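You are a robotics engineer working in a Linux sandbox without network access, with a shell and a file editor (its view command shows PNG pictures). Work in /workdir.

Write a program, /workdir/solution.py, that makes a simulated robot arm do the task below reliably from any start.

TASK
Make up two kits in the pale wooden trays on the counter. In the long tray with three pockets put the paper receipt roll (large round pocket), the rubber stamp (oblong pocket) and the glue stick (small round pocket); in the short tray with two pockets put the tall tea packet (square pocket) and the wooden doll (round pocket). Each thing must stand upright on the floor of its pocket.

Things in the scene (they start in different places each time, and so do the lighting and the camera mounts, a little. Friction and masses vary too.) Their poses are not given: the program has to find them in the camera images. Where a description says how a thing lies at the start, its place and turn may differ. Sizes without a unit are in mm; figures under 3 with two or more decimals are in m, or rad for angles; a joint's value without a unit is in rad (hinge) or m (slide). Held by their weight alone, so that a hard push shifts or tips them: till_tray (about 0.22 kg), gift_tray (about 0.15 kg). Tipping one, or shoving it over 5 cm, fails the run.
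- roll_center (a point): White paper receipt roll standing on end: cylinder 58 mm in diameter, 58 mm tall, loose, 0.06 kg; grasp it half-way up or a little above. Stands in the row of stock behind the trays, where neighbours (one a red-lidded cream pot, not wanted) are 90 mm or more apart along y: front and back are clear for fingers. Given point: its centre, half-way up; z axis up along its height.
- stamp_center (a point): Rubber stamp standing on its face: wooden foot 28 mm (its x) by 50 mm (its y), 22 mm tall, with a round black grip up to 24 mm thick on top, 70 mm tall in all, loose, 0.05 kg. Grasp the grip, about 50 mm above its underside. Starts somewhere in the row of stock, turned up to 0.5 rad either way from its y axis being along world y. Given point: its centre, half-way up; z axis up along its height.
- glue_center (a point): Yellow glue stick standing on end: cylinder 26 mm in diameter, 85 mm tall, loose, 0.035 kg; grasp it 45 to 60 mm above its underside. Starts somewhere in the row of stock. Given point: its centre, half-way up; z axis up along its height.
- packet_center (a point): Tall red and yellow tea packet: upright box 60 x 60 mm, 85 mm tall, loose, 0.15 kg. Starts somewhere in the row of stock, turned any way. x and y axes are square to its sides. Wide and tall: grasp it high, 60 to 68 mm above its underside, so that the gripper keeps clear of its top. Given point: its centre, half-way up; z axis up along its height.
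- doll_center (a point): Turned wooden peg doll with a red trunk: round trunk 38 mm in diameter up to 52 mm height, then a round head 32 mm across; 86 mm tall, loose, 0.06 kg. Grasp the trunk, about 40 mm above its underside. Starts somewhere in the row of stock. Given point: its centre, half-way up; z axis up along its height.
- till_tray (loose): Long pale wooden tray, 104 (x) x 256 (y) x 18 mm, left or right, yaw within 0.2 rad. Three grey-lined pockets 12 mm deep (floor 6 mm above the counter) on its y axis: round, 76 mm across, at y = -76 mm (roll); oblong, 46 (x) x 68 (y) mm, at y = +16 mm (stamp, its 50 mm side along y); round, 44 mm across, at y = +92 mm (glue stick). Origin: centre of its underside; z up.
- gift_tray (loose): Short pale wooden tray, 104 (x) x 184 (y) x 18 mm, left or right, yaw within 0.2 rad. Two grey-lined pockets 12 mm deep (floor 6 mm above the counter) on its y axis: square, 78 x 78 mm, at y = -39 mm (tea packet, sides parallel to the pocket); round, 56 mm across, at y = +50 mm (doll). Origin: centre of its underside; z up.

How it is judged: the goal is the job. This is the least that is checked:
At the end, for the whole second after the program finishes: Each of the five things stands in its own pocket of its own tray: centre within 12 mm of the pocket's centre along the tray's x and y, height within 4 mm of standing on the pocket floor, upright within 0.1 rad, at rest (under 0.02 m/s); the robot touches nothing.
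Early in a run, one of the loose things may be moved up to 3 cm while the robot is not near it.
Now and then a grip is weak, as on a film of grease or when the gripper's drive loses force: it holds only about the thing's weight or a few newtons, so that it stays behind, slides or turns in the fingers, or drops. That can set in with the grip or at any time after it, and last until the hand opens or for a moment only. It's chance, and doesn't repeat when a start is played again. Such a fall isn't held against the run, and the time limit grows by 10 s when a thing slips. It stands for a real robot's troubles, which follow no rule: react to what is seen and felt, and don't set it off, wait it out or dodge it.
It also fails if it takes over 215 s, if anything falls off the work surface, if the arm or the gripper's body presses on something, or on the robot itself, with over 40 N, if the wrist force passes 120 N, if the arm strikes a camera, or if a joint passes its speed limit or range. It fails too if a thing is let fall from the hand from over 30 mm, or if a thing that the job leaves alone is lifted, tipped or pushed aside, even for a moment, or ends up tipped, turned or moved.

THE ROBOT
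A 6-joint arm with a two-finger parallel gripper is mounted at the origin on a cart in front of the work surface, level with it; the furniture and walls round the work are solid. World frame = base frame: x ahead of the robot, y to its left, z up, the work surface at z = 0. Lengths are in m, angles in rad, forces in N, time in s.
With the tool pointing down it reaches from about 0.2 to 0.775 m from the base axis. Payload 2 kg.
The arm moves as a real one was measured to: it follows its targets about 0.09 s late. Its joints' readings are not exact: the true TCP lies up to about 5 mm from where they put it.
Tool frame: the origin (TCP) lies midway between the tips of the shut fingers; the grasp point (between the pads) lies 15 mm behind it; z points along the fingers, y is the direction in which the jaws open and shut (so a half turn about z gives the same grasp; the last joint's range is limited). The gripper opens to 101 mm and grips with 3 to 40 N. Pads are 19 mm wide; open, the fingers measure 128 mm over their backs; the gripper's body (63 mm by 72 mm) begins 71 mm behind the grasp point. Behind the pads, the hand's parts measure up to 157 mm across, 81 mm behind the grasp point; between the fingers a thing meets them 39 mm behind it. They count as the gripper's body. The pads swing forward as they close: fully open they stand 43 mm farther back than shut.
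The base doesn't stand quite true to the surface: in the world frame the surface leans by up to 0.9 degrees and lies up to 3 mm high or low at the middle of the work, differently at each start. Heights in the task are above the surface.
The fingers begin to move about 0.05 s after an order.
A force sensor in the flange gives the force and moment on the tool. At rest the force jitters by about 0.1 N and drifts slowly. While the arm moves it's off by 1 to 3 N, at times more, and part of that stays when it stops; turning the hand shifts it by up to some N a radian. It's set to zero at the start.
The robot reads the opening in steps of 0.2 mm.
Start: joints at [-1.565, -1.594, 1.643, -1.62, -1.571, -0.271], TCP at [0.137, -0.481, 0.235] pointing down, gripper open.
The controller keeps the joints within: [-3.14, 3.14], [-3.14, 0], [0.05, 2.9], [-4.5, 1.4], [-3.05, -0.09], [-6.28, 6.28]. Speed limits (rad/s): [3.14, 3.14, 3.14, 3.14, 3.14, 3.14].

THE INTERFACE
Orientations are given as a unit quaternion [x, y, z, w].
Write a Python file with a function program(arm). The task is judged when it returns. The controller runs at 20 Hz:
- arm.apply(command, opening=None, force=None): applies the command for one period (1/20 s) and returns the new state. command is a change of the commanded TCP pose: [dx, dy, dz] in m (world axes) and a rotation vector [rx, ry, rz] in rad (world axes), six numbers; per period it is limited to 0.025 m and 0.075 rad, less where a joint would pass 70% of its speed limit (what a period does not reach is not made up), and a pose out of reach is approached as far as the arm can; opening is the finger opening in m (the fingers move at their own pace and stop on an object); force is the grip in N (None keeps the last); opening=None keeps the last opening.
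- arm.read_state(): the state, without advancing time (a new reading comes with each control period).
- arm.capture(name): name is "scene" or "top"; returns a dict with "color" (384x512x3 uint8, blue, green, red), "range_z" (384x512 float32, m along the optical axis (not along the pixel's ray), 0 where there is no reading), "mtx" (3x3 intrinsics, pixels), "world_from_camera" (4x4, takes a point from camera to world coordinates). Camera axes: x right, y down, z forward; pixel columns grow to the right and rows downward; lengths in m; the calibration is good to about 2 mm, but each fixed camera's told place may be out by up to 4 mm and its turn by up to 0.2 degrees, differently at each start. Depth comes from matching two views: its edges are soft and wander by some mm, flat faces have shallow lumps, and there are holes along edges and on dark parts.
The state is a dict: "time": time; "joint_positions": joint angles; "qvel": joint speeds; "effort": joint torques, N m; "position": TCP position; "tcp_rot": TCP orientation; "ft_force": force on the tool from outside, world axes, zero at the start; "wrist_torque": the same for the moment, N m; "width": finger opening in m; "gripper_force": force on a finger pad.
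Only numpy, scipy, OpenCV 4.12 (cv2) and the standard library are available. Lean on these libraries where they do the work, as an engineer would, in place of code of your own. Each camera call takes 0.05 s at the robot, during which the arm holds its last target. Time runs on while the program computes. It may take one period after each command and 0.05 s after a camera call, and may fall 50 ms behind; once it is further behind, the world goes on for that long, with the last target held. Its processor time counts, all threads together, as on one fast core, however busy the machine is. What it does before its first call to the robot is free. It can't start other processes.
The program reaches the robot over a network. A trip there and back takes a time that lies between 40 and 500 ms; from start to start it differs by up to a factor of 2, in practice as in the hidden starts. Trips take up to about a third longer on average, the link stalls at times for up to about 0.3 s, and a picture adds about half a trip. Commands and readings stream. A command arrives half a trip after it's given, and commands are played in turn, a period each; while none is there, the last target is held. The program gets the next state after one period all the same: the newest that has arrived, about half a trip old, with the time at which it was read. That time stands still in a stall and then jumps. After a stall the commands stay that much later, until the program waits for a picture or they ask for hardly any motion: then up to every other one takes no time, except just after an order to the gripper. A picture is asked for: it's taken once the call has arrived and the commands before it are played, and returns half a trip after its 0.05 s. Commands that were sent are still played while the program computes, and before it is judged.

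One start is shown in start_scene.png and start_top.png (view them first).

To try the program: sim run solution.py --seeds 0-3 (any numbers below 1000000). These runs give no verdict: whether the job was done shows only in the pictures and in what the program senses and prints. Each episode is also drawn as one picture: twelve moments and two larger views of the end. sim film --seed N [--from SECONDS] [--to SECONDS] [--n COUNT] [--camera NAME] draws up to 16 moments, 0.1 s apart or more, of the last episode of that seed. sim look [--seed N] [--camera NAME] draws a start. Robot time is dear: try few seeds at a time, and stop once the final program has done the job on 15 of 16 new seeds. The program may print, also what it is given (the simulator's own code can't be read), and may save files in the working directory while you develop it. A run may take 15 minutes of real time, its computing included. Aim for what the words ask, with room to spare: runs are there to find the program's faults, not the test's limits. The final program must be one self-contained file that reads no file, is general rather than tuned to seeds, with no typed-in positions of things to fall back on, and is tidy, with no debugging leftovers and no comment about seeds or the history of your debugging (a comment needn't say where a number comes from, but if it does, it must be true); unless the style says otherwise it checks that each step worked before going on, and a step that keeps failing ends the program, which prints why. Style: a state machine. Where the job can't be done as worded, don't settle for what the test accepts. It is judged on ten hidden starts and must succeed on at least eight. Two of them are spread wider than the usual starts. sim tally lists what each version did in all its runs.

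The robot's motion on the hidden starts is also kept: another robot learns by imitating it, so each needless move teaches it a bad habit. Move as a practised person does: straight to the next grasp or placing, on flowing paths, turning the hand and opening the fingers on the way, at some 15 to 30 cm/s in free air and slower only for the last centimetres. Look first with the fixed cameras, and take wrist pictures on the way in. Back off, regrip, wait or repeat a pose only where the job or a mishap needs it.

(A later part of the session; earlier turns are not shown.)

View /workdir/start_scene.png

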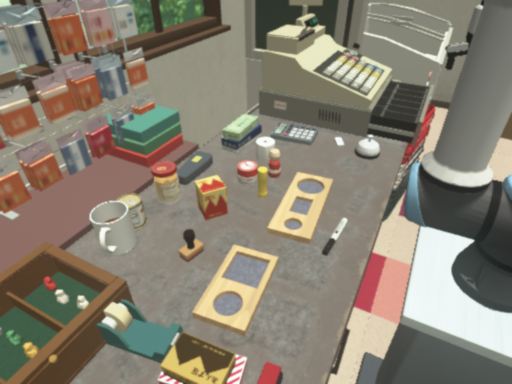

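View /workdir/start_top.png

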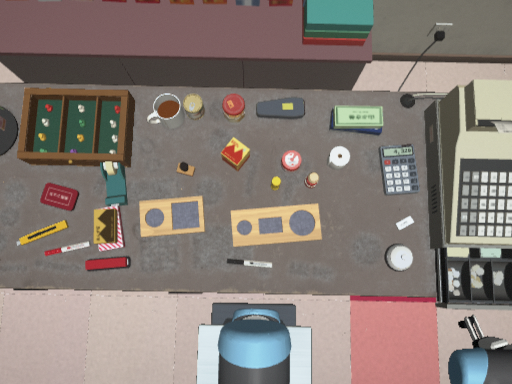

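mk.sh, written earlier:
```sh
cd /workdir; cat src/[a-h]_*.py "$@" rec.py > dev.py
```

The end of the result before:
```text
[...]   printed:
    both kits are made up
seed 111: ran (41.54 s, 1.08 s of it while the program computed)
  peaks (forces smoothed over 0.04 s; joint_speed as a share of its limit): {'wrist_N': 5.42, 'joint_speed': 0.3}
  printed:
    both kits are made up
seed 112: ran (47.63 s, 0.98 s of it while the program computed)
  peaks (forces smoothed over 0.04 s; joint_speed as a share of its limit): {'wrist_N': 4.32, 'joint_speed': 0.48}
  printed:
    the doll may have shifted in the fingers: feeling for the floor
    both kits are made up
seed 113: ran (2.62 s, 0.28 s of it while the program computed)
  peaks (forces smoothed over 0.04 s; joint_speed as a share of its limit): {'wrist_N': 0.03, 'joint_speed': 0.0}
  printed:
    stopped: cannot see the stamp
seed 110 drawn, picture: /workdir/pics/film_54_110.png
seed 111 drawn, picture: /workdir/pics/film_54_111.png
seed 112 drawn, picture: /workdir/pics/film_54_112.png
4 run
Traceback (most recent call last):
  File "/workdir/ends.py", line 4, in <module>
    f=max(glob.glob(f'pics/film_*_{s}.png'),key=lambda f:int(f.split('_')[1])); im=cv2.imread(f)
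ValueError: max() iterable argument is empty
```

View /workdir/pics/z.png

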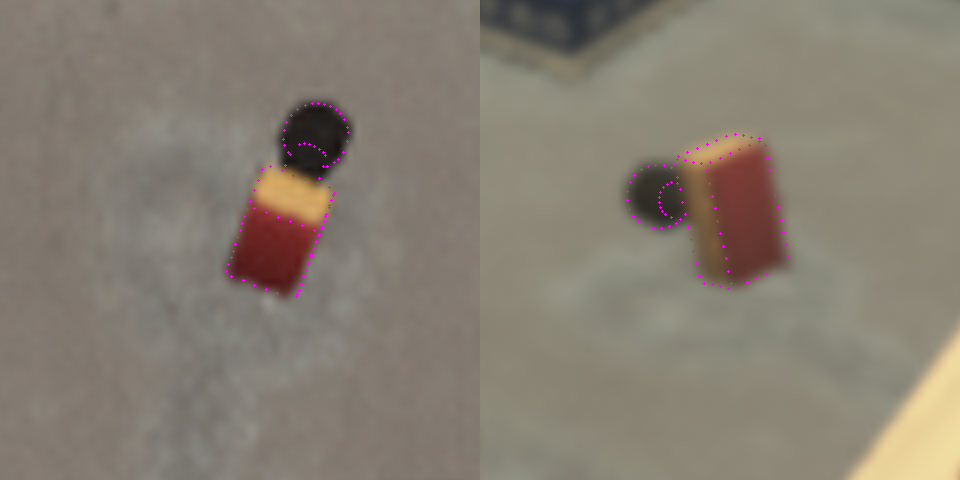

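```bash
cd /workdir && python ends.py 110 111 112; cp pics/z.png pics/ends1.png; cat grab.py t9.py; sh mk.sh; sim run dev.py --seeds 113 | cut -c1-200
```

View /workdir/pics/ends1.png

```text
import numpy as np, pickle, time
def program(arm):
    log=[('state',arm.read_state())]
    for n in ('top','scene'):
        p=arm.capture(n); log.append(('pic',arm.read_state(),n,p))
    f='data/s%d.pkl'%(time.time_ns()//10**6%10**8); pickle.dump(log,open(f,'wb')); print(f)
from dv import *
import dv
from multiprocessing import Pool
def one(f):
    R={}
    def lg(*a):
        if a[0]=='start': R[a[1]]=(a[2].quality,max(a[3],default=0))
    dv.log=lg
    a=Replay(f);t=time.process_time()
    try: w=World(Robot(a))
    except Stuck as e: return f,str(e),None
    t=time.process_time()-t
    vs=[View(w.cameras[e[2]],e[3]) for e in a.pics[:2]]
    o=''
    for n in SHAPES:
        o+='%s %.2f/%.2f'%(n[:4],*R[n])
        o+=' ('+' '.join('%.2f'%fit(SHAPES[n],w.poses[n],[v],blockers=w.bodies(n),windows=(2,1.5,1)).quality if v.share_in_sight(SHAPES[n],w.poses[n],w.bodies(n))>.45 else ' -- ' for v in vs)+') '
    pl=[plan_transfer(w,n,pocket_goals) is not None for n in THINGS]
    return f,o+'t %.2f %s'%(t,'' if all(pl) else pl),draw(a.pics[0][3],vs[0],w.bodies(),(110,90,410,290),1)
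with Pool(4) as p: res=p.map(one,sorted(glob.glob('data/[rs]*.pkl')))
for f,o,_ in res: print(f[5:-4],o)
ims=[r[2] for r in res if r[2] is not None][:36]
while len(ims)%6: ims.append(ims[0]*0)
cv2.imwrite('pics/z.png',np.vstack([np.hstack(ims[i:i+6]) for i in range(0,len(ims),6)]))
seed 113: ran (2.68 s, 0.35 s of it while the program computed)
  peaks (forces smoothed over 0.04 s; joint_speed as a share of its limit): {'wrist_N': 0.03, 'joint_speed': 0.0}
  printed:
    start stamp q0.43 s83 at [380. 420.  -0.] ax [ 0. -0.  1.] yaw 0.51
    stopped: cannot see the stamp
    LOG data/r32520832.pkl
1 run
```

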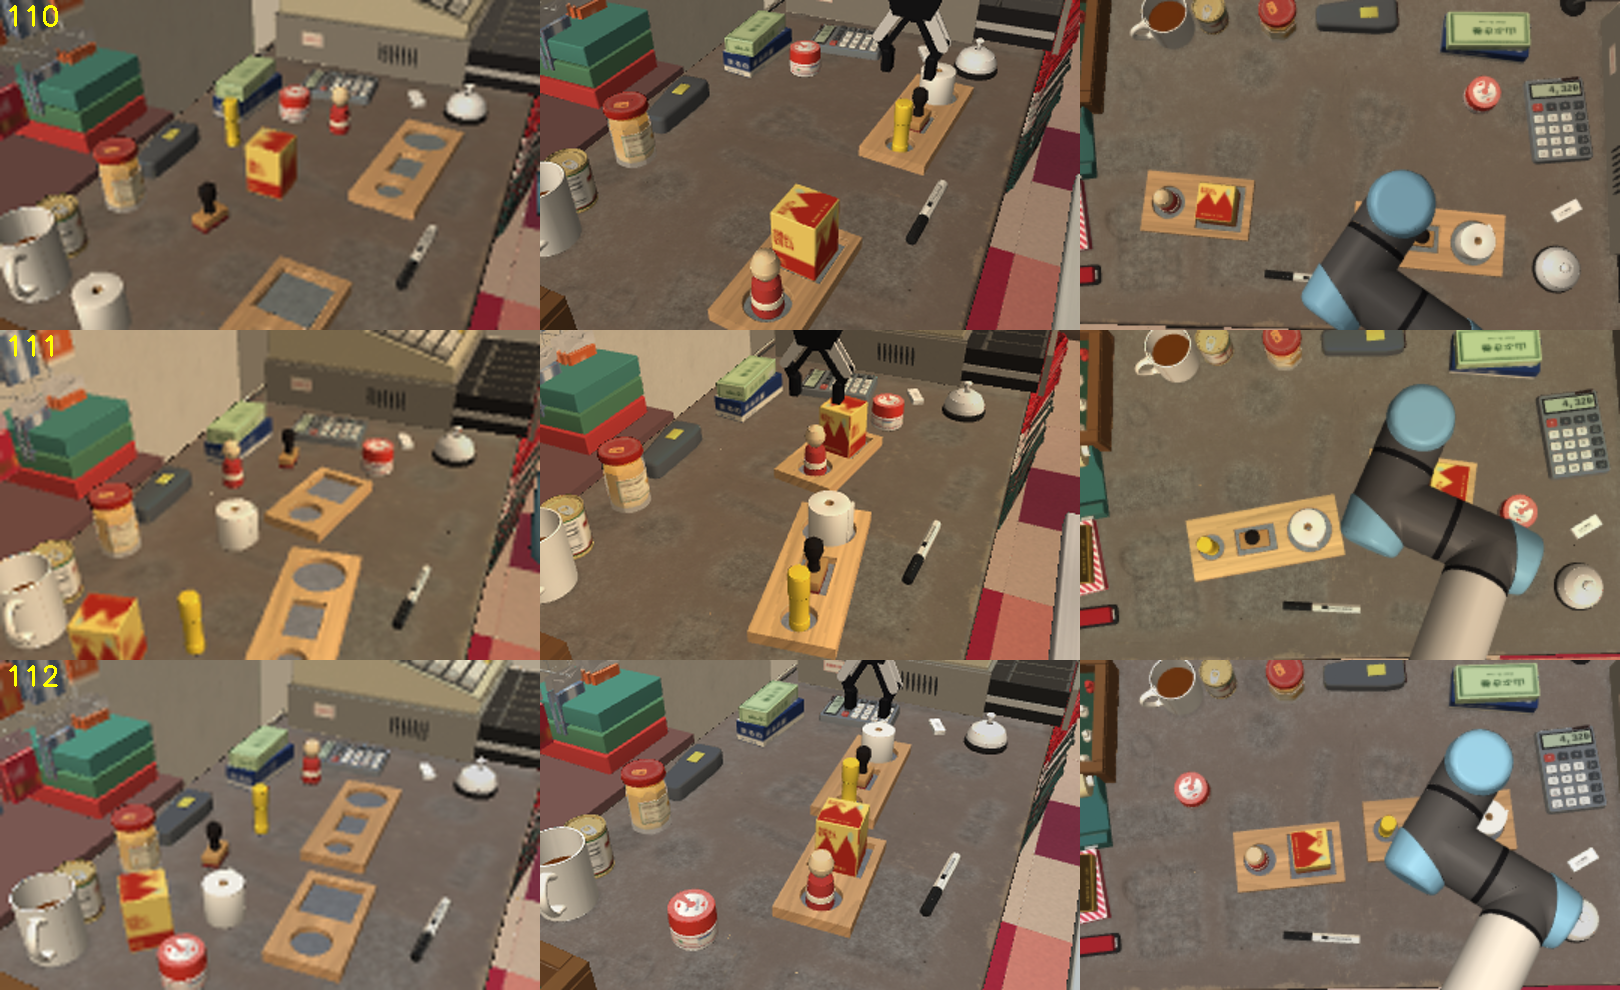

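```bash
cd /workdir && python t8.py data/r32520832.pkl 0 1
```

View /workdir/pics/z.png

```text
[(0, 'top', 0.3), (1, 'scene', 0.9)]
```

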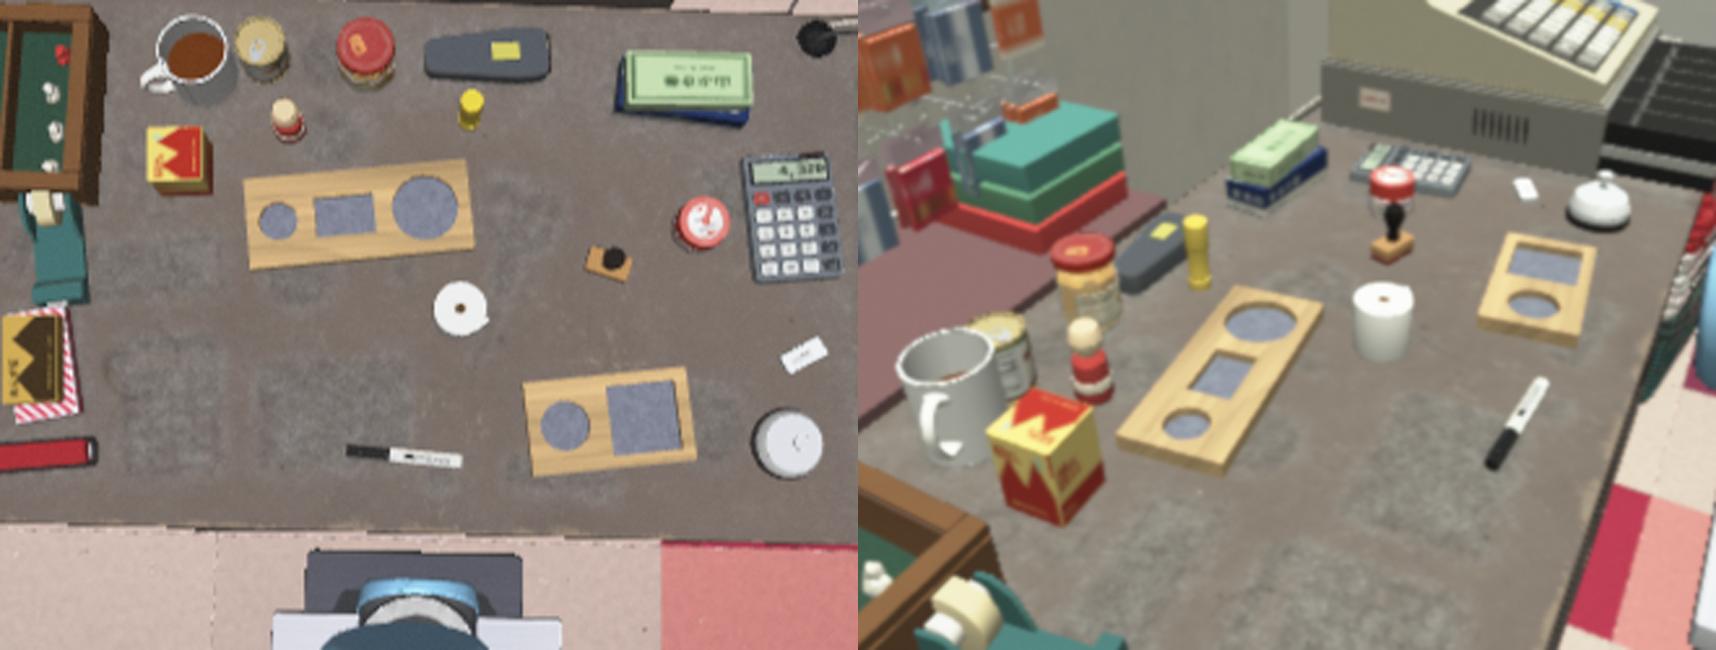

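```bash
cd /workdir && cat > t13.py <<'E'
from dv import *
a=Replay('data/r32520832.pkl')
p=a.pics[0][3]; v=View(Camera(p),p)
u,w=int(90+612/2.6),int(80+261/2.6)
np.set_printoptions(linewidth=200)
print((v.points[w-10:w+11,u-12:u+11,2]*1000).clip(-99,999).round().astype(int))
print(v.paint[w-10:w+11,u-12:u+11])
E
python t13.py
```

```text
[[  1  -1 -11   2   1  -2  -3  -5  -5  -3   0  -4  -8  -2 -10 -11  -6   0  -3 -11  -3  -3  -5]
 [ -3   0  -4  -6  -6  -2  -7  -6  -5   1  -2  -6  -6  -6  -1 -11 -11 -99  -6  -7  -7  -8   0]
 [ -2  -1   0  -3  -3   0  -2  -3  -6  -5  -7 -11  -7  -9 -12  -5  -9  -8  -3  -6  -8  -2  -4]
 [ -3  -2  -2  -1  -5  -2  -2  -5  -4   1  -3  -5  -5 -10  -7  -6 -12 -11  -1  -3  -3  -5   1]
 [  3   0  -1  -2  -3   1  -6   0  -1  -5  -5  -7  -8  -8  -4  -5  -9  -5  -7  -4  -6  -5  -1]
 [  0  -2   1  -4   0   8  -6   3   0  -5  -5   0  -1  -3   2   1   1 -10  -7  -2 -10 -99  -1]
 [  0   1   4   6   6   2   1   7   8   4  11 -99 -99 -99 -99 -99   1   1  -7  -5  -1  -5  -8]
 [ -2   2   4   7   9  13   9  10   9  12 -99 -99 -99 -99 -99 -99 -99  11  -2  -1   0  -3  -1]
 [  1   2   7   4  13  20  12  21  22 -99 -99 -99 -99  33  35  26 -99 -99   3   1  -6  -5   2]
 [  1   1   2   8  11  17  17  17  20 -99 -99 -99 -99 -99  48  46  45  25  10  10  -4  -2  -8]
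 [  5   3   6   7  10  15  19  17  26 -99 -99  57  62  59  55  56  46  33  20   9  -1  -4  -2]
 [ -2   5   4  12  18  14  20  18  36 -99 -99  51  57  57  58  55  47  30  18   4   2   0  -1]
 [  1  -1 -99  13  14  19  19  29  23  36 -99 -99  50  58  50 -99 -99  32  24  17   6   3   1]
 [  0   7   6   6  15  17  20  20  21  27  37 -99 -99 -99 -99 -99  31  26  15  12   7   3   0]
 [  0   1  13   7   7  21  19  13  15  19  22  23  31  30  31  29  23  22  11   4   8   4   3]
 [ -2   2   3   5   2  16  10   5  10  16  16  17  22  22  19  23  11  14   4   9   4  -2   2]
 [  1   2   1   5   6   2   1   7   7   4   8  16  19  21  12  14  14  13   6   5  13  -2  -2]
 [  4   4   0  -1   4   0   3  -3   1   0   4   3   7  13   8  11  11   6   8   2   2   4  -5]
 [ -1   4   6  -5   0  -5  -6  -2  -1  -6  -3  -1   4   5   8   2   8   2   8   5   0  -3   0]
 [ -1  -2   1  -2   1  -6   3  -6  -4  -7   0   1  -6   2   2   5   3   5   0  -2   4  -5   2]
 [  0   2   3  -1  -3  -3  -3  -4  -2  -3  -3  -7  -6  -1  -4  -2   2  -1   1   0  -5  -1  -2]]
[[32 32 32 32 32 32 32 32 32 32 32 32 32 32 32 32 32 32 32 32 32 32 32]
 [32 32 32 32 32 32 32 32 32 32 32 32 32 32 32 32 32 32 32 32 32 32 32]
 [32 32 32 32 32 32 32 32 32 32 32 32 32 32 32 32 32 32 32 32 32 32 32]
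 [32 32 32 32 32 32 32 32 32 32 32 32 32 32 32 32 32 32 32 32 32 32 32]
 [32 32 32 32 32  4 36 32 32 32 32 32 32 32 32 32 32 32 32 32 32 32 32]
 [32 32 32 32  4  4  4  4  4  4 32 32 64 64  0 32 32 32 32 32 32 32 32]
 [32 32 32 32  4  4  4  4  4  4 64 64 64 64 64 64  0 32 32 32 32 32 32]
 [32 32 32  4  4  4  4  4  4  4 64 64 64 64 64 64 64 32 32 32 32 32 32]
 [32 32 32  4  4  4  4  4  4 64 64 64 64 64 64 64 64 64  4 32 32 32 32]
 [32 32 32  4  4  4  4  4  4 64 64 64 64 64 64 64 64  4  4  4 36 32 32]
 [32 32  4  4  4  4  4  4  4 64 64 64 64 64 64 64 64  4  4  4  4 32 32]
 [32 32  4  4  4  4  4  4  4 64 64 64 64 64 64 64 64  4  4  4 32 32 32]
 [32 32  4  4  4  4  4  4  4 64 64 64 64 64 64 64  4  4  4  4 32 32 32]
 [32 32  4  4  4  4  4  4  4  4  4 64 64  4  4  4  4  4  4  4 32 32 32]
 [32 32 32  4  4  4  4  4  4  4  4  4  4  4  4  4  4  4  4 36 32 32 32]
 [32 32 32 32 32 32  0  4  4  4  4  4  4  4  4  4  4  4  4 32 32 32 32]
 [32 32 32 32 32 32 32 32 32  0  4  4  4  4  4  4  4  4  4 32 32 32 32]
 [32 32 32 32 32 32 32 32 32 32 32 32  0  4  4  4  4  4 36 32 32 32 32]
 [32 32 32 32 32 32 32 32 32 32 32 32 32 32 32  0  4  4 32 32 32 32 32]
 [32 32 32 32 32 32 32 32 32 32 32 32 32 32 32 32 32 32 32 32 32 32 32]
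 [32 32 32 32 32 32 32 32 32 32 32 32 32 32 32 32 32 32 32 32 32 32 32]]
```

```bash
cd /workdir && cat > t13.py <<'E'
from dv import *
import dv
a=Replay('data/r32520832.pkl')
_s=dv.scan
def s2(shape,poses,shifts,views,keep):
    r=_s(shape,poses,shifts,views,keep)
    if shape is SHAPES['stamp']:
        print(len(shifts),[(round(s,2),p[:2,3],round(yaw_of(p),2)) for s,p in r])
        pl=shifts+poses[0][:3,3]; m=pl[:,1]<-.1; print(pl[m&(pl[:,0]<.6)][:20])
        print([(round(s,2),p[:2,3],round(yaw_of(p),2)) for s,p in _s(shape,poses,shifts[m],views,2)])
    return r
dv.scan=s2
dv.log=lambda *a:print(a[0],a[1],a[2].quality,a[2].pose[:3,3])
W=World.__new__(World)
try: W.__init__(Robot(a))
except Stuck as e: print(e)
vs=[View(W.cameras[e[2]],e[3]) for e in a.pics[:2]]
u,w=int(90+612/2.6),int(80+261/2.6)
print(vs[0].points[w+1,u])
E
python t13.py
```

```text
start till tray 0.9398065508487302 [0.6028 0.0834 0.    ]
start gift tray 0.9298768990518074 [ 0.3726 -0.2076  0.    ]
align till tray 0.8058564728121155 [0.5961 0.0814 0.    ]
align gift tray 0.7940139739235066 [ 0.369  -0.2082  0.    ]
start packet 0.786671668078833 [0.6459 0.2835 0.    ]
start roll 0.8093626023272072 [ 0.4883 -0.0358 -0.    ]
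start doll 0.7961723780031458 [0.6999 0.1664 0.    ]
start glue 0.8964740936516277 [ 0.7169 -0.0417  0.    ]
978 [(np.float64(0.77), array([0.385, 0.42 ]), np.float64(-1.05)), (np.float64(0.74), array([0.385, 0.415]), np.float64(1.31)), (np.float64(0.73), array([0.385, 0.425]), np.float64(-0.26)), (np.float64(0.67), array([0.38, 0.42]), np.float64(0.52))]
[[ 0.4   -0.5    0.   ]
 [ 0.405 -0.5    0.   ]
 [ 0.41  -0.5    0.   ]
 [ 0.415 -0.5    0.   ]
 [ 0.42  -0.5    0.   ]
 [ 0.42  -0.495  0.   ]
 [ 0.425 -0.5    0.   ]
 [ 0.425 -0.495  0.   ]
 [ 0.43  -0.5    0.   ]
 [ 0.43  -0.495  0.   ]
 [ 0.435 -0.5    0.   ]
 [ 0.435 -0.495  0.   ]
 [ 0.44  -0.5    0.   ]
 [ 0.44  -0.495  0.   ]
 [ 0.445 -0.5    0.   ]
 [ 0.445 -0.495  0.   ]
 [ 0.45  -0.5    0.   ]
 [ 0.45  -0.495  0.   ]
 [ 0.455 -0.5    0.   ]
 [ 0.455 -0.495  0.   ]]
[(np.float64(0.59), array([ 0.545, -0.205]), np.float64(0.26)), (np.float64(0.57), array([ 0.545, -0.205]), np.float64(-0.79))]
start stamp 0.42696630983070005 [ 0.3799  0.4198 -0.    ]
cannot see the stamp
[ 0.5433 -0.2034  0.0565]
```

```bash
cd /workdir && cat > /tmp/e5.py <<'E'
from ed import *
sub('c_vision.py',("""        alike = (turns * turns[which].inv()).magnitude() < 0.7
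        scores[np.ix_(alike, norm(shifts - shifts[where], axis=1) < 20 * MM)] = 0
""","""        alike = (turns * turns[which].inv()).magnitude() < 0.7
        scores[:, norm(shifts - shifts[where], axis=1) < 20 * MM] *= np.where(alike, 0, 0.8)[:, None]
"""),
("""    elif tilt_of(poses[0]) > 0:
        grid = ndimage.binary_dilation(grid, iterations=2)
""","""    else:
        grid = ndimage.binary_dilation(grid, iterations=2 if tilt_of(poses[0]) > 0 else 1)
"""),
("""    starts = scan(shape, [pose_of(middle) @ pose for pose in poses], places - middle, scan_views, keep=4)
    fits = [fit(shape, start, views, spread, blockers) for score, start in starts if score >= 0.7 * starts[0][0]]
    return [found._replace(quality=found.quality * min(1, found.support / 60)) for found in fits]
""","""    starts = scan(shape, [pose_of(middle) @ pose for pose in poses], places - middle, scan_views, keep=12)
    fits = []
    for score, start in starts:
        if score < (0.75 if best_of(fits).quality > SURE else 0.4) * starts[0][0]:
            break
        found = fit(shape, start, views, spread, blockers)
        fits.append(found._replace(quality=found.quality * min(1, found.support / 60)))
    return fits
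"""))
E
PYTHONPATH=. python /tmp/e5.py
sim run grab.py --seeds 200-239 | grep -v -e peaks -e printed | paste - - | cut -c1-120 > /tmp/grabs.txt; tail -3 /tmp/grabs.txt
cat > t9.py <<'E'
from dv import *
import dv,re,sys
from multiprocessing import Pool
_search=dv.search
seed={m[1]:m[0] for m in re.findall(r'seed (\d+).*(data/s\d+.pkl)',open('/tmp/grabs.txt').read())}
def one(f):
    R={}
    def s2(name,*a,**k):
        fits=_search(name,*a,**k); b=best_of(fits)
        R[name]=(b.quality,max([x.quality for x in fits if norm((x.pose-b.pose)[:3,3])>.02],default=0),min([i for i,x in enumerate(fits) if x.quality>b.quality-.03],default=-1)); return fits
    dv.search=s2; dv.log=lambda *a:None
    a=Replay(f);t=time.process_time()
    try: w=World(Robot(a))
    except Stuck as e: return f,str(e),None
    t=time.process_time()-t
    vs=[View(w.cameras[e[2]],e[3]) for e in a.pics[:2]]
    o=''
    for n in SHAPES:
        o+='%s %.2f/%.2f#%d'%(n[:2],*R[n])
        o+=' ('+' '.join('%.2f'%fit(SHAPES[n],w.poses[n],[v],blockers=w.bodies(n),windows=(2,1.5,1)).quality if v.share_in_sight(SHAPES[n],w.poses[n],w.bodies(n))>.45 else ' -- ' for v in vs)+') '
    pl=[plan_transfer(w,n,pocket_goals) is not None for n in THINGS]
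    im=draw(a.pics[0][3],vs[0],w.bodies(),(110,80,410,290),1); cv2.putText(im,seed.get(f,''),(2,205),0,.5,(0,255,255))
    return f,o+'t %.2f %s'%(t,'' if all(pl) else pl),im
with Pool(4) as p: res=p.map(one,sorted(glob.glob('data/s*.pkl'))+['data/r32520832.pkl'])
for f,o,_ in res: print(seed.get(f,'   '),o)
ims=[r[2] for r in res if r[2] is not None][-42:]
while len(ims)%6: ims.append(ims[0]*0)
cv2.imwrite('pics/z.png',np.vstack([np.hstack(ims[i:i+6]) for i in range(0,len(ims),6)]))
E
python t9.py
```

View /workdir/pics/z.png

```text
seed 238: ran (2.07 s)	    data/s32762395.pkl
seed 239: ran (2.46 s)	    data/s32768122.pkl
40 run	
    ti 0.95/0.00#0 (0.95 0.79) gi 0.95/0.00#0 (0.95 0.84) pa 0.76/0.42#0 (0.84 0.72) ro 0.80/0.00#0 (0.82 0.73) do 0.84/0.22#0 (0.75 0.86) gl 0.81/0.00#0 (0.58 0.88) st 0.79/0.33#1 (0.83 0.76) t 1.85 
    ti 0.97/0.00#0 (0.97 0.83) gi 0.96/0.00#0 (0.96 0.84) pa 0.87/0.41#0 (0.82 0.87) ro 0.80/0.56#0 (0.81 0.73) do 0.77/0.29#1 (0.73 0.79) gl 0.88/0.00#0 (0.83 0.87) st 0.79/0.42#0 (0.79 0.69) t 1.74 
    ti 0.96/0.00#0 (0.96 0.76) gi 0.96/0.00#0 (0.96 0.78) pa 0.78/0.46#0 (0.75 0.79) ro 0.81/0.29#0 (0.82 0.75) do 0.84/0.26#0 (0.81 0.80) gl 0.87/0.00#0 (0.83 0.85) st 0.80/0.19#0 (0.86 0.72) t 1.49 
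    ti 0.95/0.00#0 (0.95 0.81) gi 0.95/0.00#0 (0.95 0.86) pa 0.88/0.32#0 (0.83 0.88) ro 0.83/0.51#0 (0.78 0.81) do 0.79/0.25#0 (0.77 0.76) gl 0.89/0.00#0 (0.76 0.89) st 0.81/0.43#0 (0.83 0.77) t 1.92 
    ti 0.96/0.00#0 (0.96 0.78) gi 0.96/0.00#0 (0.96 0.84) pa 0.88/0.38#0 (0.85 0.83) ro 0.88/0.00#0 (0.85 0.86) do 0.83/0.39#0 (0.81 0.84) gl 0.89/0.00#0 (0.75 0.91) st 0.85/0.42#0 (0.85 0.81) t 1.65 
    ti 0.95/0.00#0 (0.95 0.85) gi 0.95/0.00#0 (0.95 0.87) pa 0.82/0.42#0 (0.84 0.84) ro 0.82/0.26#0 (0.84 0.78) do 0.76/0.29#1 (0.80 0.74) gl 0.86/0.37#0 (0.77 0.88) st 0.70/0.31#0 (0.76 0.66) t 2.07 
    ti 0.96/0.00#0 (0.96 0.81) gi 0.95/0.00#0 (0.95 0.85) pa 0.84/0.40#0 (0.84 0.80) ro 0.79/0.00#0 (0.78 0.76) do 0.81/0.25#0 (0.77 0.83) gl 0.91/0.00#0 (0.83 0.93) st 0.73/0.44#2 (0.78 0.68) t 1.59 
    ti 0.95/0.00#0 (0.95 0.81) gi 0.92/0.00#0 (0.92 0.72) pa 0.87/0.32#0 (0.80 0.91) ro 0.82/0.48#0 (0.81 0.81) do 0.76/0.21#0 (0.77 0.81) gl 0.92/0.00#0 (0.88 0.91) st 0.79/0.26#0 (0.87 0.72) t 1.46 
    ti 0.95/0.00#0 (0.95 0.87) gi 0.93/0.00#0 (0.93 0.79) pa 0.84/0.39#0 (0.80 0.81) ro 0.78/0.45#0 (0.79 0.74) do 0.83/0.26#1 (0.81 0.79) gl 0.85/0.36#0 (0.77 0.88) st 0.82/0.30#0 (0.88 0.78) t 2.05 
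    ti 0.97/0.00#0 (0.97 0.85) gi 0.95/0.00#0 (0.95 0.72) pa 0.84/0.40#0 (0.86 0.79) ro 0.82/0.50#0 (0.86 0.74) do 0.82/0.25#0 (0.79 0.83) gl 0.89/0.00#0 (0.83 0.91) st 0.79/0.40#0 (0.81 0.75) t 1.37 
    ti 0.96/0.00#0 (0.96 0.88) gi 0.90/0.00#0 (0.90 0.76) pa 0.84/0.32#0 (0.78 0.91) ro 0.84/0.00#0 (0.86 0.77) do 0.77/0.18#0 (0.69 0.79) gl 0.85/0.00#0 (0.62 0.89) st 0.76/0.42#0 (0.75 0.76) t 1.85 
    ti 0.96/0.00#0 (0.96 0.83) gi 0.96/0.00#0 (0.96 0.84) pa 0.84/0.39#0 (0.79 0.84) ro 0.84/0.00#0 (0.89 0.74) do 0.81/0.26#0 (0.81 0.80) gl 0.87/0.00#0 (0.86 0.86) st 0.76/0.43#0 (0.72 0.74) t 1.81 
    ti 0.96/0.00#0 (0.96 0.84) gi 0.96/0.00#0 (0.96 0.85) pa 0.84/0.35#0 (0.72 0.90) ro 0.83/0.58#0 (0.85 0.76) do 0.80/0.00#0 (0.79 0.83) gl 0.91/0.00#0 (0.87 0.90) st 0.85/0.28#0 (0.89 0.79) t 1.61 
    ti 0.96/0.00#0 (0.96 0.85) gi 0.96/0.00#0 (0.96 0.82) pa 0.86/0.35#0 (0.85 0.85) ro 0.82/0.51#0 (0.84 0.76) do 0.77/0.07#0 (0.76 0.81) gl 0.90/0.00#0 (0.80 0.87) st 0.83/0.44#0 (0.89 0.83) t 1.89 
    ti 0.96/0.00#0 (0.96 0.81) gi 0.95/0.00#0 (0.96 0.86) pa 0.82/0.42#0 (0.78 0.79) ro 0.81/0.00#0 (0.83 0.72) do 0.80/0.28#0 (0.75 0.80) gl 0.74/0.00#0 (0.66 0.72) st 0.77/0.42#0 (0.81 0.70) t 1.86 
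    ti 0.97/0.00#0 (0.97 0.80) gi 0.96/0.00#0 (0.96 0.87) pa 0.85/0.42#0 (0.84 0.83) ro 0.77/0.51#0 (0.82 0.71) do 0.84/0.24#0 (0.79 0.82) gl 0.90/0.00#0 (0.80 0.91) st 0.77/0.41#1 (0.82 0.71) t 1.95 
    ti 0.95/0.00#0 (0.95 0.83) gi 0.97/0.00#0 (0.97 0.81) pa 0.82/0.45#0 (0.79 0.85) ro 0.81/0.23#0 (0.87 0.74) do 0.82/0.26#0 (0.80 0.82) gl 0.90/0.08#0 (0.80 0.90) st 0.73/0.28#0 (0.78 0.68) t 1.53 
    ti 0.97/0.00#0 (0.97 0.80) gi 0.94/0.00#0 (0.94 0.63) pa 0.89/0.36#2 (0.84 0.89) ro 0.84/0.51#0 (0.84 0.82) do 0.87/0.30#0 (0.82 0.84) gl 0.90/0.14#0 (0.87 0.90) st 0.76/0.43#0 (0.74 0.75) t 1.96 
    ti 0.95/0.00#0 (0.95 0.78) gi 0.93/0.00#0 (0.93 0.80) pa 0.89/0.41#0 (0.91 0.84) ro 0.79/0.30#0 (0.77 0.75) do 0.76/0.26#1 (0.73 0.80) gl 0.91/0.00#0 (0.83 0.92) st 0.66/0.44#1 (0.59 0.70) t 2.21 
    ti 0.94/0.00#0 (0.94 0.84) gi 0.92/0.00#0 (0.92 0.74) pa 0.86/0.48#0 (0.82 0.85) ro 0.84/0.00#0 (0.80 0.84) do 0.83/0.37#0 (0.82 0.85) gl 0.89/0.19#0 (0.75 0.91) st 0.81/0.43#0 (0.82 0.76) t 1.93 
    ti 0.96/0.00#0 (0.96 0.86) gi 0.96/0.00#0 (0.96 0.82) pa 0.79/0.36#3 (0.78 0.81) ro 0.83/0.28#0 (0.85 0.75) do 0.77/0.26#0 (0.81 0.77) gl 0.88/0.00#0 (0.74 0.90) st 0.79/0.38#0 (0.85 0.73) t 1.62 
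    ti 0.93/0.00#0 (0.93 0.84) gi 0.94/0.00#0 (0.94 0.78) pa 0.83/0.35#0 (0.78 0.88) ro 0.87/0.00#0 (0.82  -- ) do 0.73/0.21#0 (0.75 0.72) gl 0.89/0.00#0 (0.86 0.91) st 0.72/0.36#0 (0.82 0.77) t 1.83 
    ti 0.96/0.00#0 (0.96 0.80) gi 0.97/0.00#0 (0.97 0.79) pa 0.86/0.32#0 (0.87 0.83) ro 0.83/0.41#0 (0.83 0.79) do 0.81/0.21#1 (0.84 0.78) gl 0.87/0.00#0 (0.76 0.88) st 0.83/0.34#0 (0.88 0.79) t 1.68 
    ti 0.96/0.00#0 (0.96 0.83) gi 0.96/0.00#0 (0.96 0.89) pa 0.83/0.33#0 (0.85 0.81) ro 0.83/0.00#0 (0.86 0.76) do 0.77/0.26#0 (0.67 0.77) gl 0.85/0.00#0 (0.75 0.89) st 0.72/0.44#0 (0.71 0.74) t 1.77 
201 ti 0.97/0.00#0 (0.97 0.79) gi 0.96/0.00#0 (0.96 0.81) pa 0.83/0.40#0 (0.86 0.86) ro 0.78/0.30#0 (0.80 0.73) do 0.76/0.29#1 (0.74 0.74) gl 0.82/0.44#0 (0.64 0.90) st 0.76/0.38#0 (0.75 0.65) t 1.93 
203 ti 0.95/0.00#0 (0.95 0.86) gi 0.97/0.00#0 (0.97 0.84) pa 0.86/0.44#0 (0.83 0.85) ro 0.83/0.50#0 (0.78 0.82) do 0.88/0.24#0 (0.90 0.86) gl 0.87/0.13#0 (0.74 0.90) st 0.85/0.28#0 (0.92 0.74) t 1.92 
202 ti 0.95/0.00#0 (0.95 0.81) gi 0.94/0.00#0 (0.94 0.84) pa 0.83/0.36#0 (0.77 0.80) ro 0.82/0.55#0 (0.81 0.76) do 0.75/0.23#0 (0.67 0.74) gl 0.91/0.00#0 (0.86 0.92) st 0.83/0.34#0 (0.88 0.77) t 1.82 
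200 ti 0.97/0.00#0 (0.97 0.85) gi 0.94/0.00#0 (0.94 0.75) pa 0.82/0.42#0 (0.83 0.79) ro 0.81/0.34#0 (0.87 0.75) do 0.81/0.02#0 (0.85 0.86) gl 0.85/0.28#0 (0.87 0.81) st 0.87/0.38#0 (0.89 0.81) t 1.68 
206 ti 0.97/0.00#0 (0.97 0.86) gi 0.93/0.00#0 (0.93 0.71) pa 0.88/0.37#0 (0.80 0.88) ro 0.80/0.55#0 (0.78 0.78) do 0.82/0.26#1 (0.86 0.78) gl 0.93/0.00#0 (0.86 0.92) st 0.83/0.44#0 (0.78 0.84) t 1.76 
205 ti 0.94/0.00#0 (0.94 0.81) gi 0.90/0.00#0 (0.90 0.74) pa 0.85/0.40#0 (0.88 0.80) ro 0.84/0.00#0 (0.78 0.86) do 0.87/0.00#0 (0.78 0.87) gl 0.91/0.00#0 (0.87 0.88) st 0.83/0.44#0 (0.90 0.76) t 1.55 
204 ti 0.96/0.00#0 (0.96 0.85) gi 0.94/0.00#0 (0.94 0.82) pa 0.84/0.43#0 (0.87 0.81) ro 0.84/0.55#0 (0.79 0.84) do 0.81/0.24#0 (0.76 0.82) gl 0.93/0.00#0 (0.87 0.92) st 0.85/0.15#0 (0.87 0.81) t 1.67 
207 ti 0.96/0.00#0 (0.96 0.82) gi 0.96/0.00#0 (0.96 0.87) pa 0.85/0.43#0 (0.85 0.83) ro 0.78/0.24#0 (0.81 0.71) do 0.80/0.27#1 (0.78 0.80) gl 0.91/0.29#0 (0.87 0.90) st 0.77/0.19#0 (0.80 0.67) t 1.91 
209 ti 0.97/0.00#0 (0.97 0.83) gi 0.95/0.00#0 (0.95 0.82) pa 0.84/0.31#0 (0.79 0.83) ro 0.84/0.53#0 (0.84 0.79) do 0.77/0.21#0 (0.79 0.76) gl 0.91/0.00#0 (0.84 0.90) st 0.79/0.42#0 (0.82 0.74) t 1.50 
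208 ti 0.97/0.00#0 (0.97 0.86) gi 0.92/0.00#0 (0.92 0.76) pa 0.81/0.33#1 (0.75 0.84) ro 0.79/0.40#0 (0.86 0.71) do 0.78/0.36#3 (0.72 0.77) gl 0.89/0.00#0 (0.75 0.92) st 0.82/0.41#0 (0.82 0.79) t 1.66 
210 ti 0.96/0.00#0 (0.96 0.87) gi 0.91/0.00#0 (0.91 0.67) pa 0.79/0.39#0 (0.79 0.81) ro 0.76/0.32#0 (0.78 0.72) do 0.80/0.29#0 (0.78 0.78) gl 0.88/0.00#0 (0.77 0.89) st 0.79/0.41#0 (0.81 0.77) t 1.64 
211 ti 0.97/0.00#0 (0.97 0.87) gi 0.93/0.00#0 (0.93 0.79) pa 0.87/0.33#0 (0.79 0.88) ro 0.84/0.35#0 (0.81 0.84) do 0.78/0.30#0 (0.77 0.79) gl 0.89/0.21#0 (0.84 0.92) st 0.80/0.37#0 (0.88 0.75) t 1.99 
213 ti 0.95/0.00#0 (0.95 0.82) gi 0.94/0.00#0 (0.94 0.86) pa 0.80/0.38#0 (0.77 0.77) ro 0.77/0.52#0 (0.79 0.72) do 0.79/0.26#1 (0.77 0.76) gl 0.89/0.00#0 (0.74 0.92) st 0.71/0.43#0 (0.85 0.70) t 2.34 
212 ti 0.95/0.00#0 (0.95 0.80) gi 0.95/0.00#0 (0.95 0.80) pa 0.79/0.40#0 (0.81 0.77) ro 0.83/0.00#0 (0.84 0.79) do 0.74/0.23#0 (0.72 0.73) gl 0.87/0.00#0 (0.73 0.90) st 0.73/0.49#2 (0.73  -- ) t 1.93 
214 ti 0.95/0.00#0 (0.95 0.80) gi 0.89/0.00#0 (0.89 0.64) pa 0.84/0.40#0 (0.82 0.80) ro 0.79/0.00#0 (0.83 0.72) do 0.88/0.23#0 (0.81 0.88) gl 0.90/0.00#0 (0.79 0.91) st 0.77/0.44#0 (0.84 0.71) t 1.58 
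215 ti 0.97/0.00#0 (0.97 0.81) gi 0.89/0.00#0 (0.89 0.59) pa 0.83/0.36#0 (0.76 0.85) ro 0.85/0.52#0 (0.83 0.82) do 0.76/0.22#1 (0.69 0.74) gl 0.87/0.00#0 (0.79 0.87) st 0.76/0.49#0 (0.83 0.69) t 1.66 
216 ti 0.96/0.00#0 (0.96 0.87) gi 0.94/0.00#0 (0.94 0.69) pa 0.86/0.42#0 (0.84 0.85) ro 0.81/0.54#0 (0.81 0.78) do 0.87/0.25#0 (0.84 0.87) gl 0.92/0.00#0 (0.83 0.91) st 0.84/0.00#0 (0.85 0.81) t 1.70 
217 ti 0.97/0.00#0 (0.97 0.84) gi 0.96/0.00#0 (0.96 0.87) pa 0.86/0.31#0 (0.76 0.87) ro 0.82/0.36#0 (0.81 0.79) do 0.80/0.26#0 (0.75 0.77) gl 0.90/0.00#0 (0.83 0.90) st 0.83/0.44#0 (0.86 0.74) t 1.59 
218 ti 0.96/0.00#0 (0.96 0.82) gi 0.92/0.00#0 (0.92 0.73) pa 0.85/0.45#0 (0.73 0.87) ro 0.82/0.00#0 (0.83 0.78) do 0.88/0.30#1 (0.82 0.86) gl 0.89/0.08#0 (0.69 0.92) st 0.83/0.18#0 (0.81 0.88) t 1.17 
219 ti 0.96/0.00#0 (0.96 0.82) gi 0.96/0.00#0 (0.96 0.84) pa 0.82/0.41#0 (0.80 0.81) ro 0.81/0.29#0 (0.79 0.78) do 0.78/0.29#1 (0.75 0.79) gl 0.92/0.00#0 (0.81 0.92) st 0.79/0.43#1 (0.78 0.77) t 1.95 
221 ti 0.95/0.00#0 (0.95 0.83) gi 0.96/0.00#0 (0.96 0.81) pa 0.79/0.37#0 (0.78 0.80) ro 0.84/0.51#0 (0.79 0.82) do 0.85/0.27#0 (0.81 0.89) gl 0.89/0.00#0 (0.76 0.91) st 0.81/0.43#0 (0.83 0.77) t 1.48 
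220 ti 0.97/0.00#0 (0.96 0.88) gi 0.93/0.00#0 (0.93 0.69) pa 0.87/0.33#0 (0.85 0.82) ro 0.84/0.41#0 (0.87 0.77) do 0.78/0.20#0 (0.70 0.80) gl 0.89/0.00#0 (0.82 0.89) st 0.83/0.42#0 (0.77 0.83) t 1.75 
222 ti 0.96/0.00#0 (0.96 0.88) gi 0.93/0.00#0 (0.93 0.74) pa 0.84/0.43#0 (0.79 0.82) ro 0.77/0.00#0 (0.80 0.70) do 0.86/0.26#0 (0.76 0.87) gl 0.81/0.24#0 (0.46 0.92) st 0.82/0.46#0 (0.81 0.81) t 1.62 
223 ti 0.97/0.00#0 (0.97 0.85) gi 0.94/0.00#0 (0.94 0.81) pa 0.83/0.37#0 (0.79 0.86) ro 0.84/0.41#0 (0.85 0.79) do 0.79/0.23#0 (0.76 0.75) gl 0.92/0.00#0 (0.87 0.91) st 0.83/0.39#0 (0.86 0.79) t 1.34 
224 ti 0.96/0.00#0 (0.96 0.81) gi 0.94/0.00#0 (0.94 0.85) pa 0.86/0.44#0 (0.86 0.83) ro 0.79/0.51#0 (0.73 0.79) do 0.85/0.26#0 (0.80 0.90) gl 0.91/0.22#0 (0.79 0.91) st 0.88/0.47#0 (0.89 0.80) t 2.04 
225 ti 0.97/0.00#0 (0.97 0.84) gi 0.90/0.00#0 (0.91 0.69) pa 0.84/0.43#0 (0.76 0.87) ro 0.77/0.00#0 (0.69 0.77) do 0.81/0.26#1 (0.80  -- ) gl 0.88/0.00#0 (0.73 0.91) st 0.83/0.36#0 (0.83 0.82) t 2.06 
226 ti 0.97/0.00#0 (0.97 0.84) gi 0.97/0.00#0 (0.97 0.83) pa 0.85/0.44#0 (0.86 0.83) ro 0.82/0.00#0 (0.80 0.79) do 0.87/0.30#0 (0.76 0.90) gl 0.87/0.00#0 (0.84 0.86) st 0.90/0.31#0 (0.91 0.87) t 1.25 
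227 ti 0.98/0.00#0 (0.98 0.81) gi 0.91/0.00#0 (0.91 0.62) pa 0.83/0.36#0 (0.79 0.84) ro 0.82/0.51#0 (0.82 0.77) do 0.72/0.37#0 (0.67 0.78) gl 0.87/0.38#0 (0.76  -- ) st 0.81/0.48#0 (0.78 0.82) t 1.56 
228 ti 0.97/0.00#0 (0.97 0.81) gi 0.96/0.00#0 (0.96 0.86) pa 0.94/0.35#0 (0.90 0.93) ro 0.84/0.36#0 (0.89 0.79) do 0.79/0.00#0 (0.73 0.77) gl 0.88/0.19#0 (0.71 0.91) st 0.81/0.43#0 (0.75 0.81) t 2.07 
229 ti 0.94/0.00#0 (0.94 0.87) gi 0.92/0.00#0 (0.92 0.74) pa 0.85/0.37#0 (0.82 0.85) ro 0.83/0.31#0 (0.83 0.79) do 0.84/0.29#0 (0.82 0.82) gl 0.86/0.00#0 (0.80 0.86) st 0.79/0.47#0 (0.80 0.75) t 1.51 
230 ti 0.96/0.00#0 (0.96 0.89) gi 0.92/0.00#0 (0.92 0.75) pa 0.88/0.42#0 (0.82 0.85) ro 0.80/0.51#0 (0.78 0.74) do 0.82/0.28#0 (0.81 0.88) gl 0.85/0.00#0 (0.68 0.92) st 0.83/0.34#0 (0.86 0.79) t 1.66 
231 ti 0.97/0.00#0 (0.97 0.87) gi 0.92/0.00#0 (0.92 0.67) pa 0.86/0.39#0 (0.82 0.86) ro 0.81/0.50#0 (0.82 0.76) do 0.74/0.25#0 (0.67 0.75) gl 0.83/0.00#0 (0.61 0.91) st 0.80/0.46#0 (0.81 0.78) t 1.11 
232 ti 0.95/0.00#0 (0.95 0.75) gi 0.96/0.00#0 (0.96 0.83) pa 0.83/0.41#0 (0.77 0.87) ro 0.75/0.52#0 (0.72 0.73) do 0.86/0.22#1 (0.77 0.88) gl 0.89/0.20#0 (0.74 0.91) st 0.79/0.13#0 (0.81 0.77) t 1.56 
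233 ti 0.96/0.00#0 (0.96 0.89) gi 0.96/0.00#0 (0.96 0.86) pa 0.85/0.33#0 (0.82 0.84) ro 0.83/0.51#0 (0.86 0.78) do 0.78/0.27#0 (0.79 0.83) gl 0.87/0.00#0 (0.80 0.90) st 0.78/0.39#0 (0.83 0.76) t 2.53 
234 ti 0.96/0.00#0 (0.96 0.81) gi 0.96/0.00#0 (0.96 0.81) pa 0.85/0.37#0 (0.91 0.78) ro 0.87/0.00#0 (0.79 0.87) do 0.81/0.35#0 (0.78 0.87) gl 0.78/0.18#0 (0.80 0.76) st 0.86/0.41#0 (0.86 0.86) t 2.01 
235 ti 0.95/0.00#0 (0.95 0.77) gi 0.91/0.00#0 (0.91 0.73) pa 0.88/0.36#0 (0.85 0.88) ro 0.81/0.61#0 (0.76 0.81) do 0.78/0.30#0 (0.74 0.81) gl 0.89/0.18#0 (0.80 0.89) st 0.81/0.37#0 (0.86 0.75) t 2.11 
236 ti 0.97/0.00#0 (0.97 0.82) gi 0.95/0.00#0 (0.95 0.82) pa 0.85/0.48#0 (0.81 0.89) ro 0.81/0.50#0 (0.80 0.82) do 0.87/0.07#1 (0.81 0.85) gl 0.85/0.24#0 (0.75 0.92) st 0.79/0.16#0 (0.78 0.75) t 1.55 
237 ti 0.95/0.00#0 (0.95 0.82) gi 0.96/0.00#0 (0.96 0.90) pa 0.76/0.34#0 (0.75 0.85) ro 0.83/0.49#0 (0.83 0.81) do 0.73/0.29#0 (0.73 0.79) gl 0.81/0.00#0 (0.82 0.79) st 0.81/0.36#0 (0.81 0.78) t 2.14 
238 ti 0.97/0.00#0 (0.97 0.78) gi 0.95/0.00#0 (0.95 0.84) pa 0.91/0.37#0 (0.86 0.91) ro 0.84/0.00#0 (0.82 0.81) do 0.84/0.18#0 (0.78 0.82) gl 0.88/0.16#0 (0.72 0.90) st 0.80/0.00#0 (0.81 0.78) t 1.88 
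239 ti 0.94/0.00#0 (0.94 0.84) gi 0.93/0.00#0 (0.93 0.73) pa 0.82/0.43#2 (0.87 0.77) ro 0.82/0.26#0 (0.84 0.74) do 0.85/0.26#0 (0.82 0.83) gl 0.91/0.16#0 (0.87 0.90) st 0.75/0.41#0 (0.81 0.68) t 2.00 
    ti 0.94/0.00#0 (0.94 0.81) gi 0.93/0.00#0 (0.93 0.79) pa 0.79/0.44#0 (0.78 0.77) ro 0.81/0.00#0 (0.80 0.76) do 0.80/0.00#0 (0.76 0.81) gl 0.90/0.00#0 (0.77 0.91) st 0.76/0.43#0 (0.76 0.72) t 2.25
```

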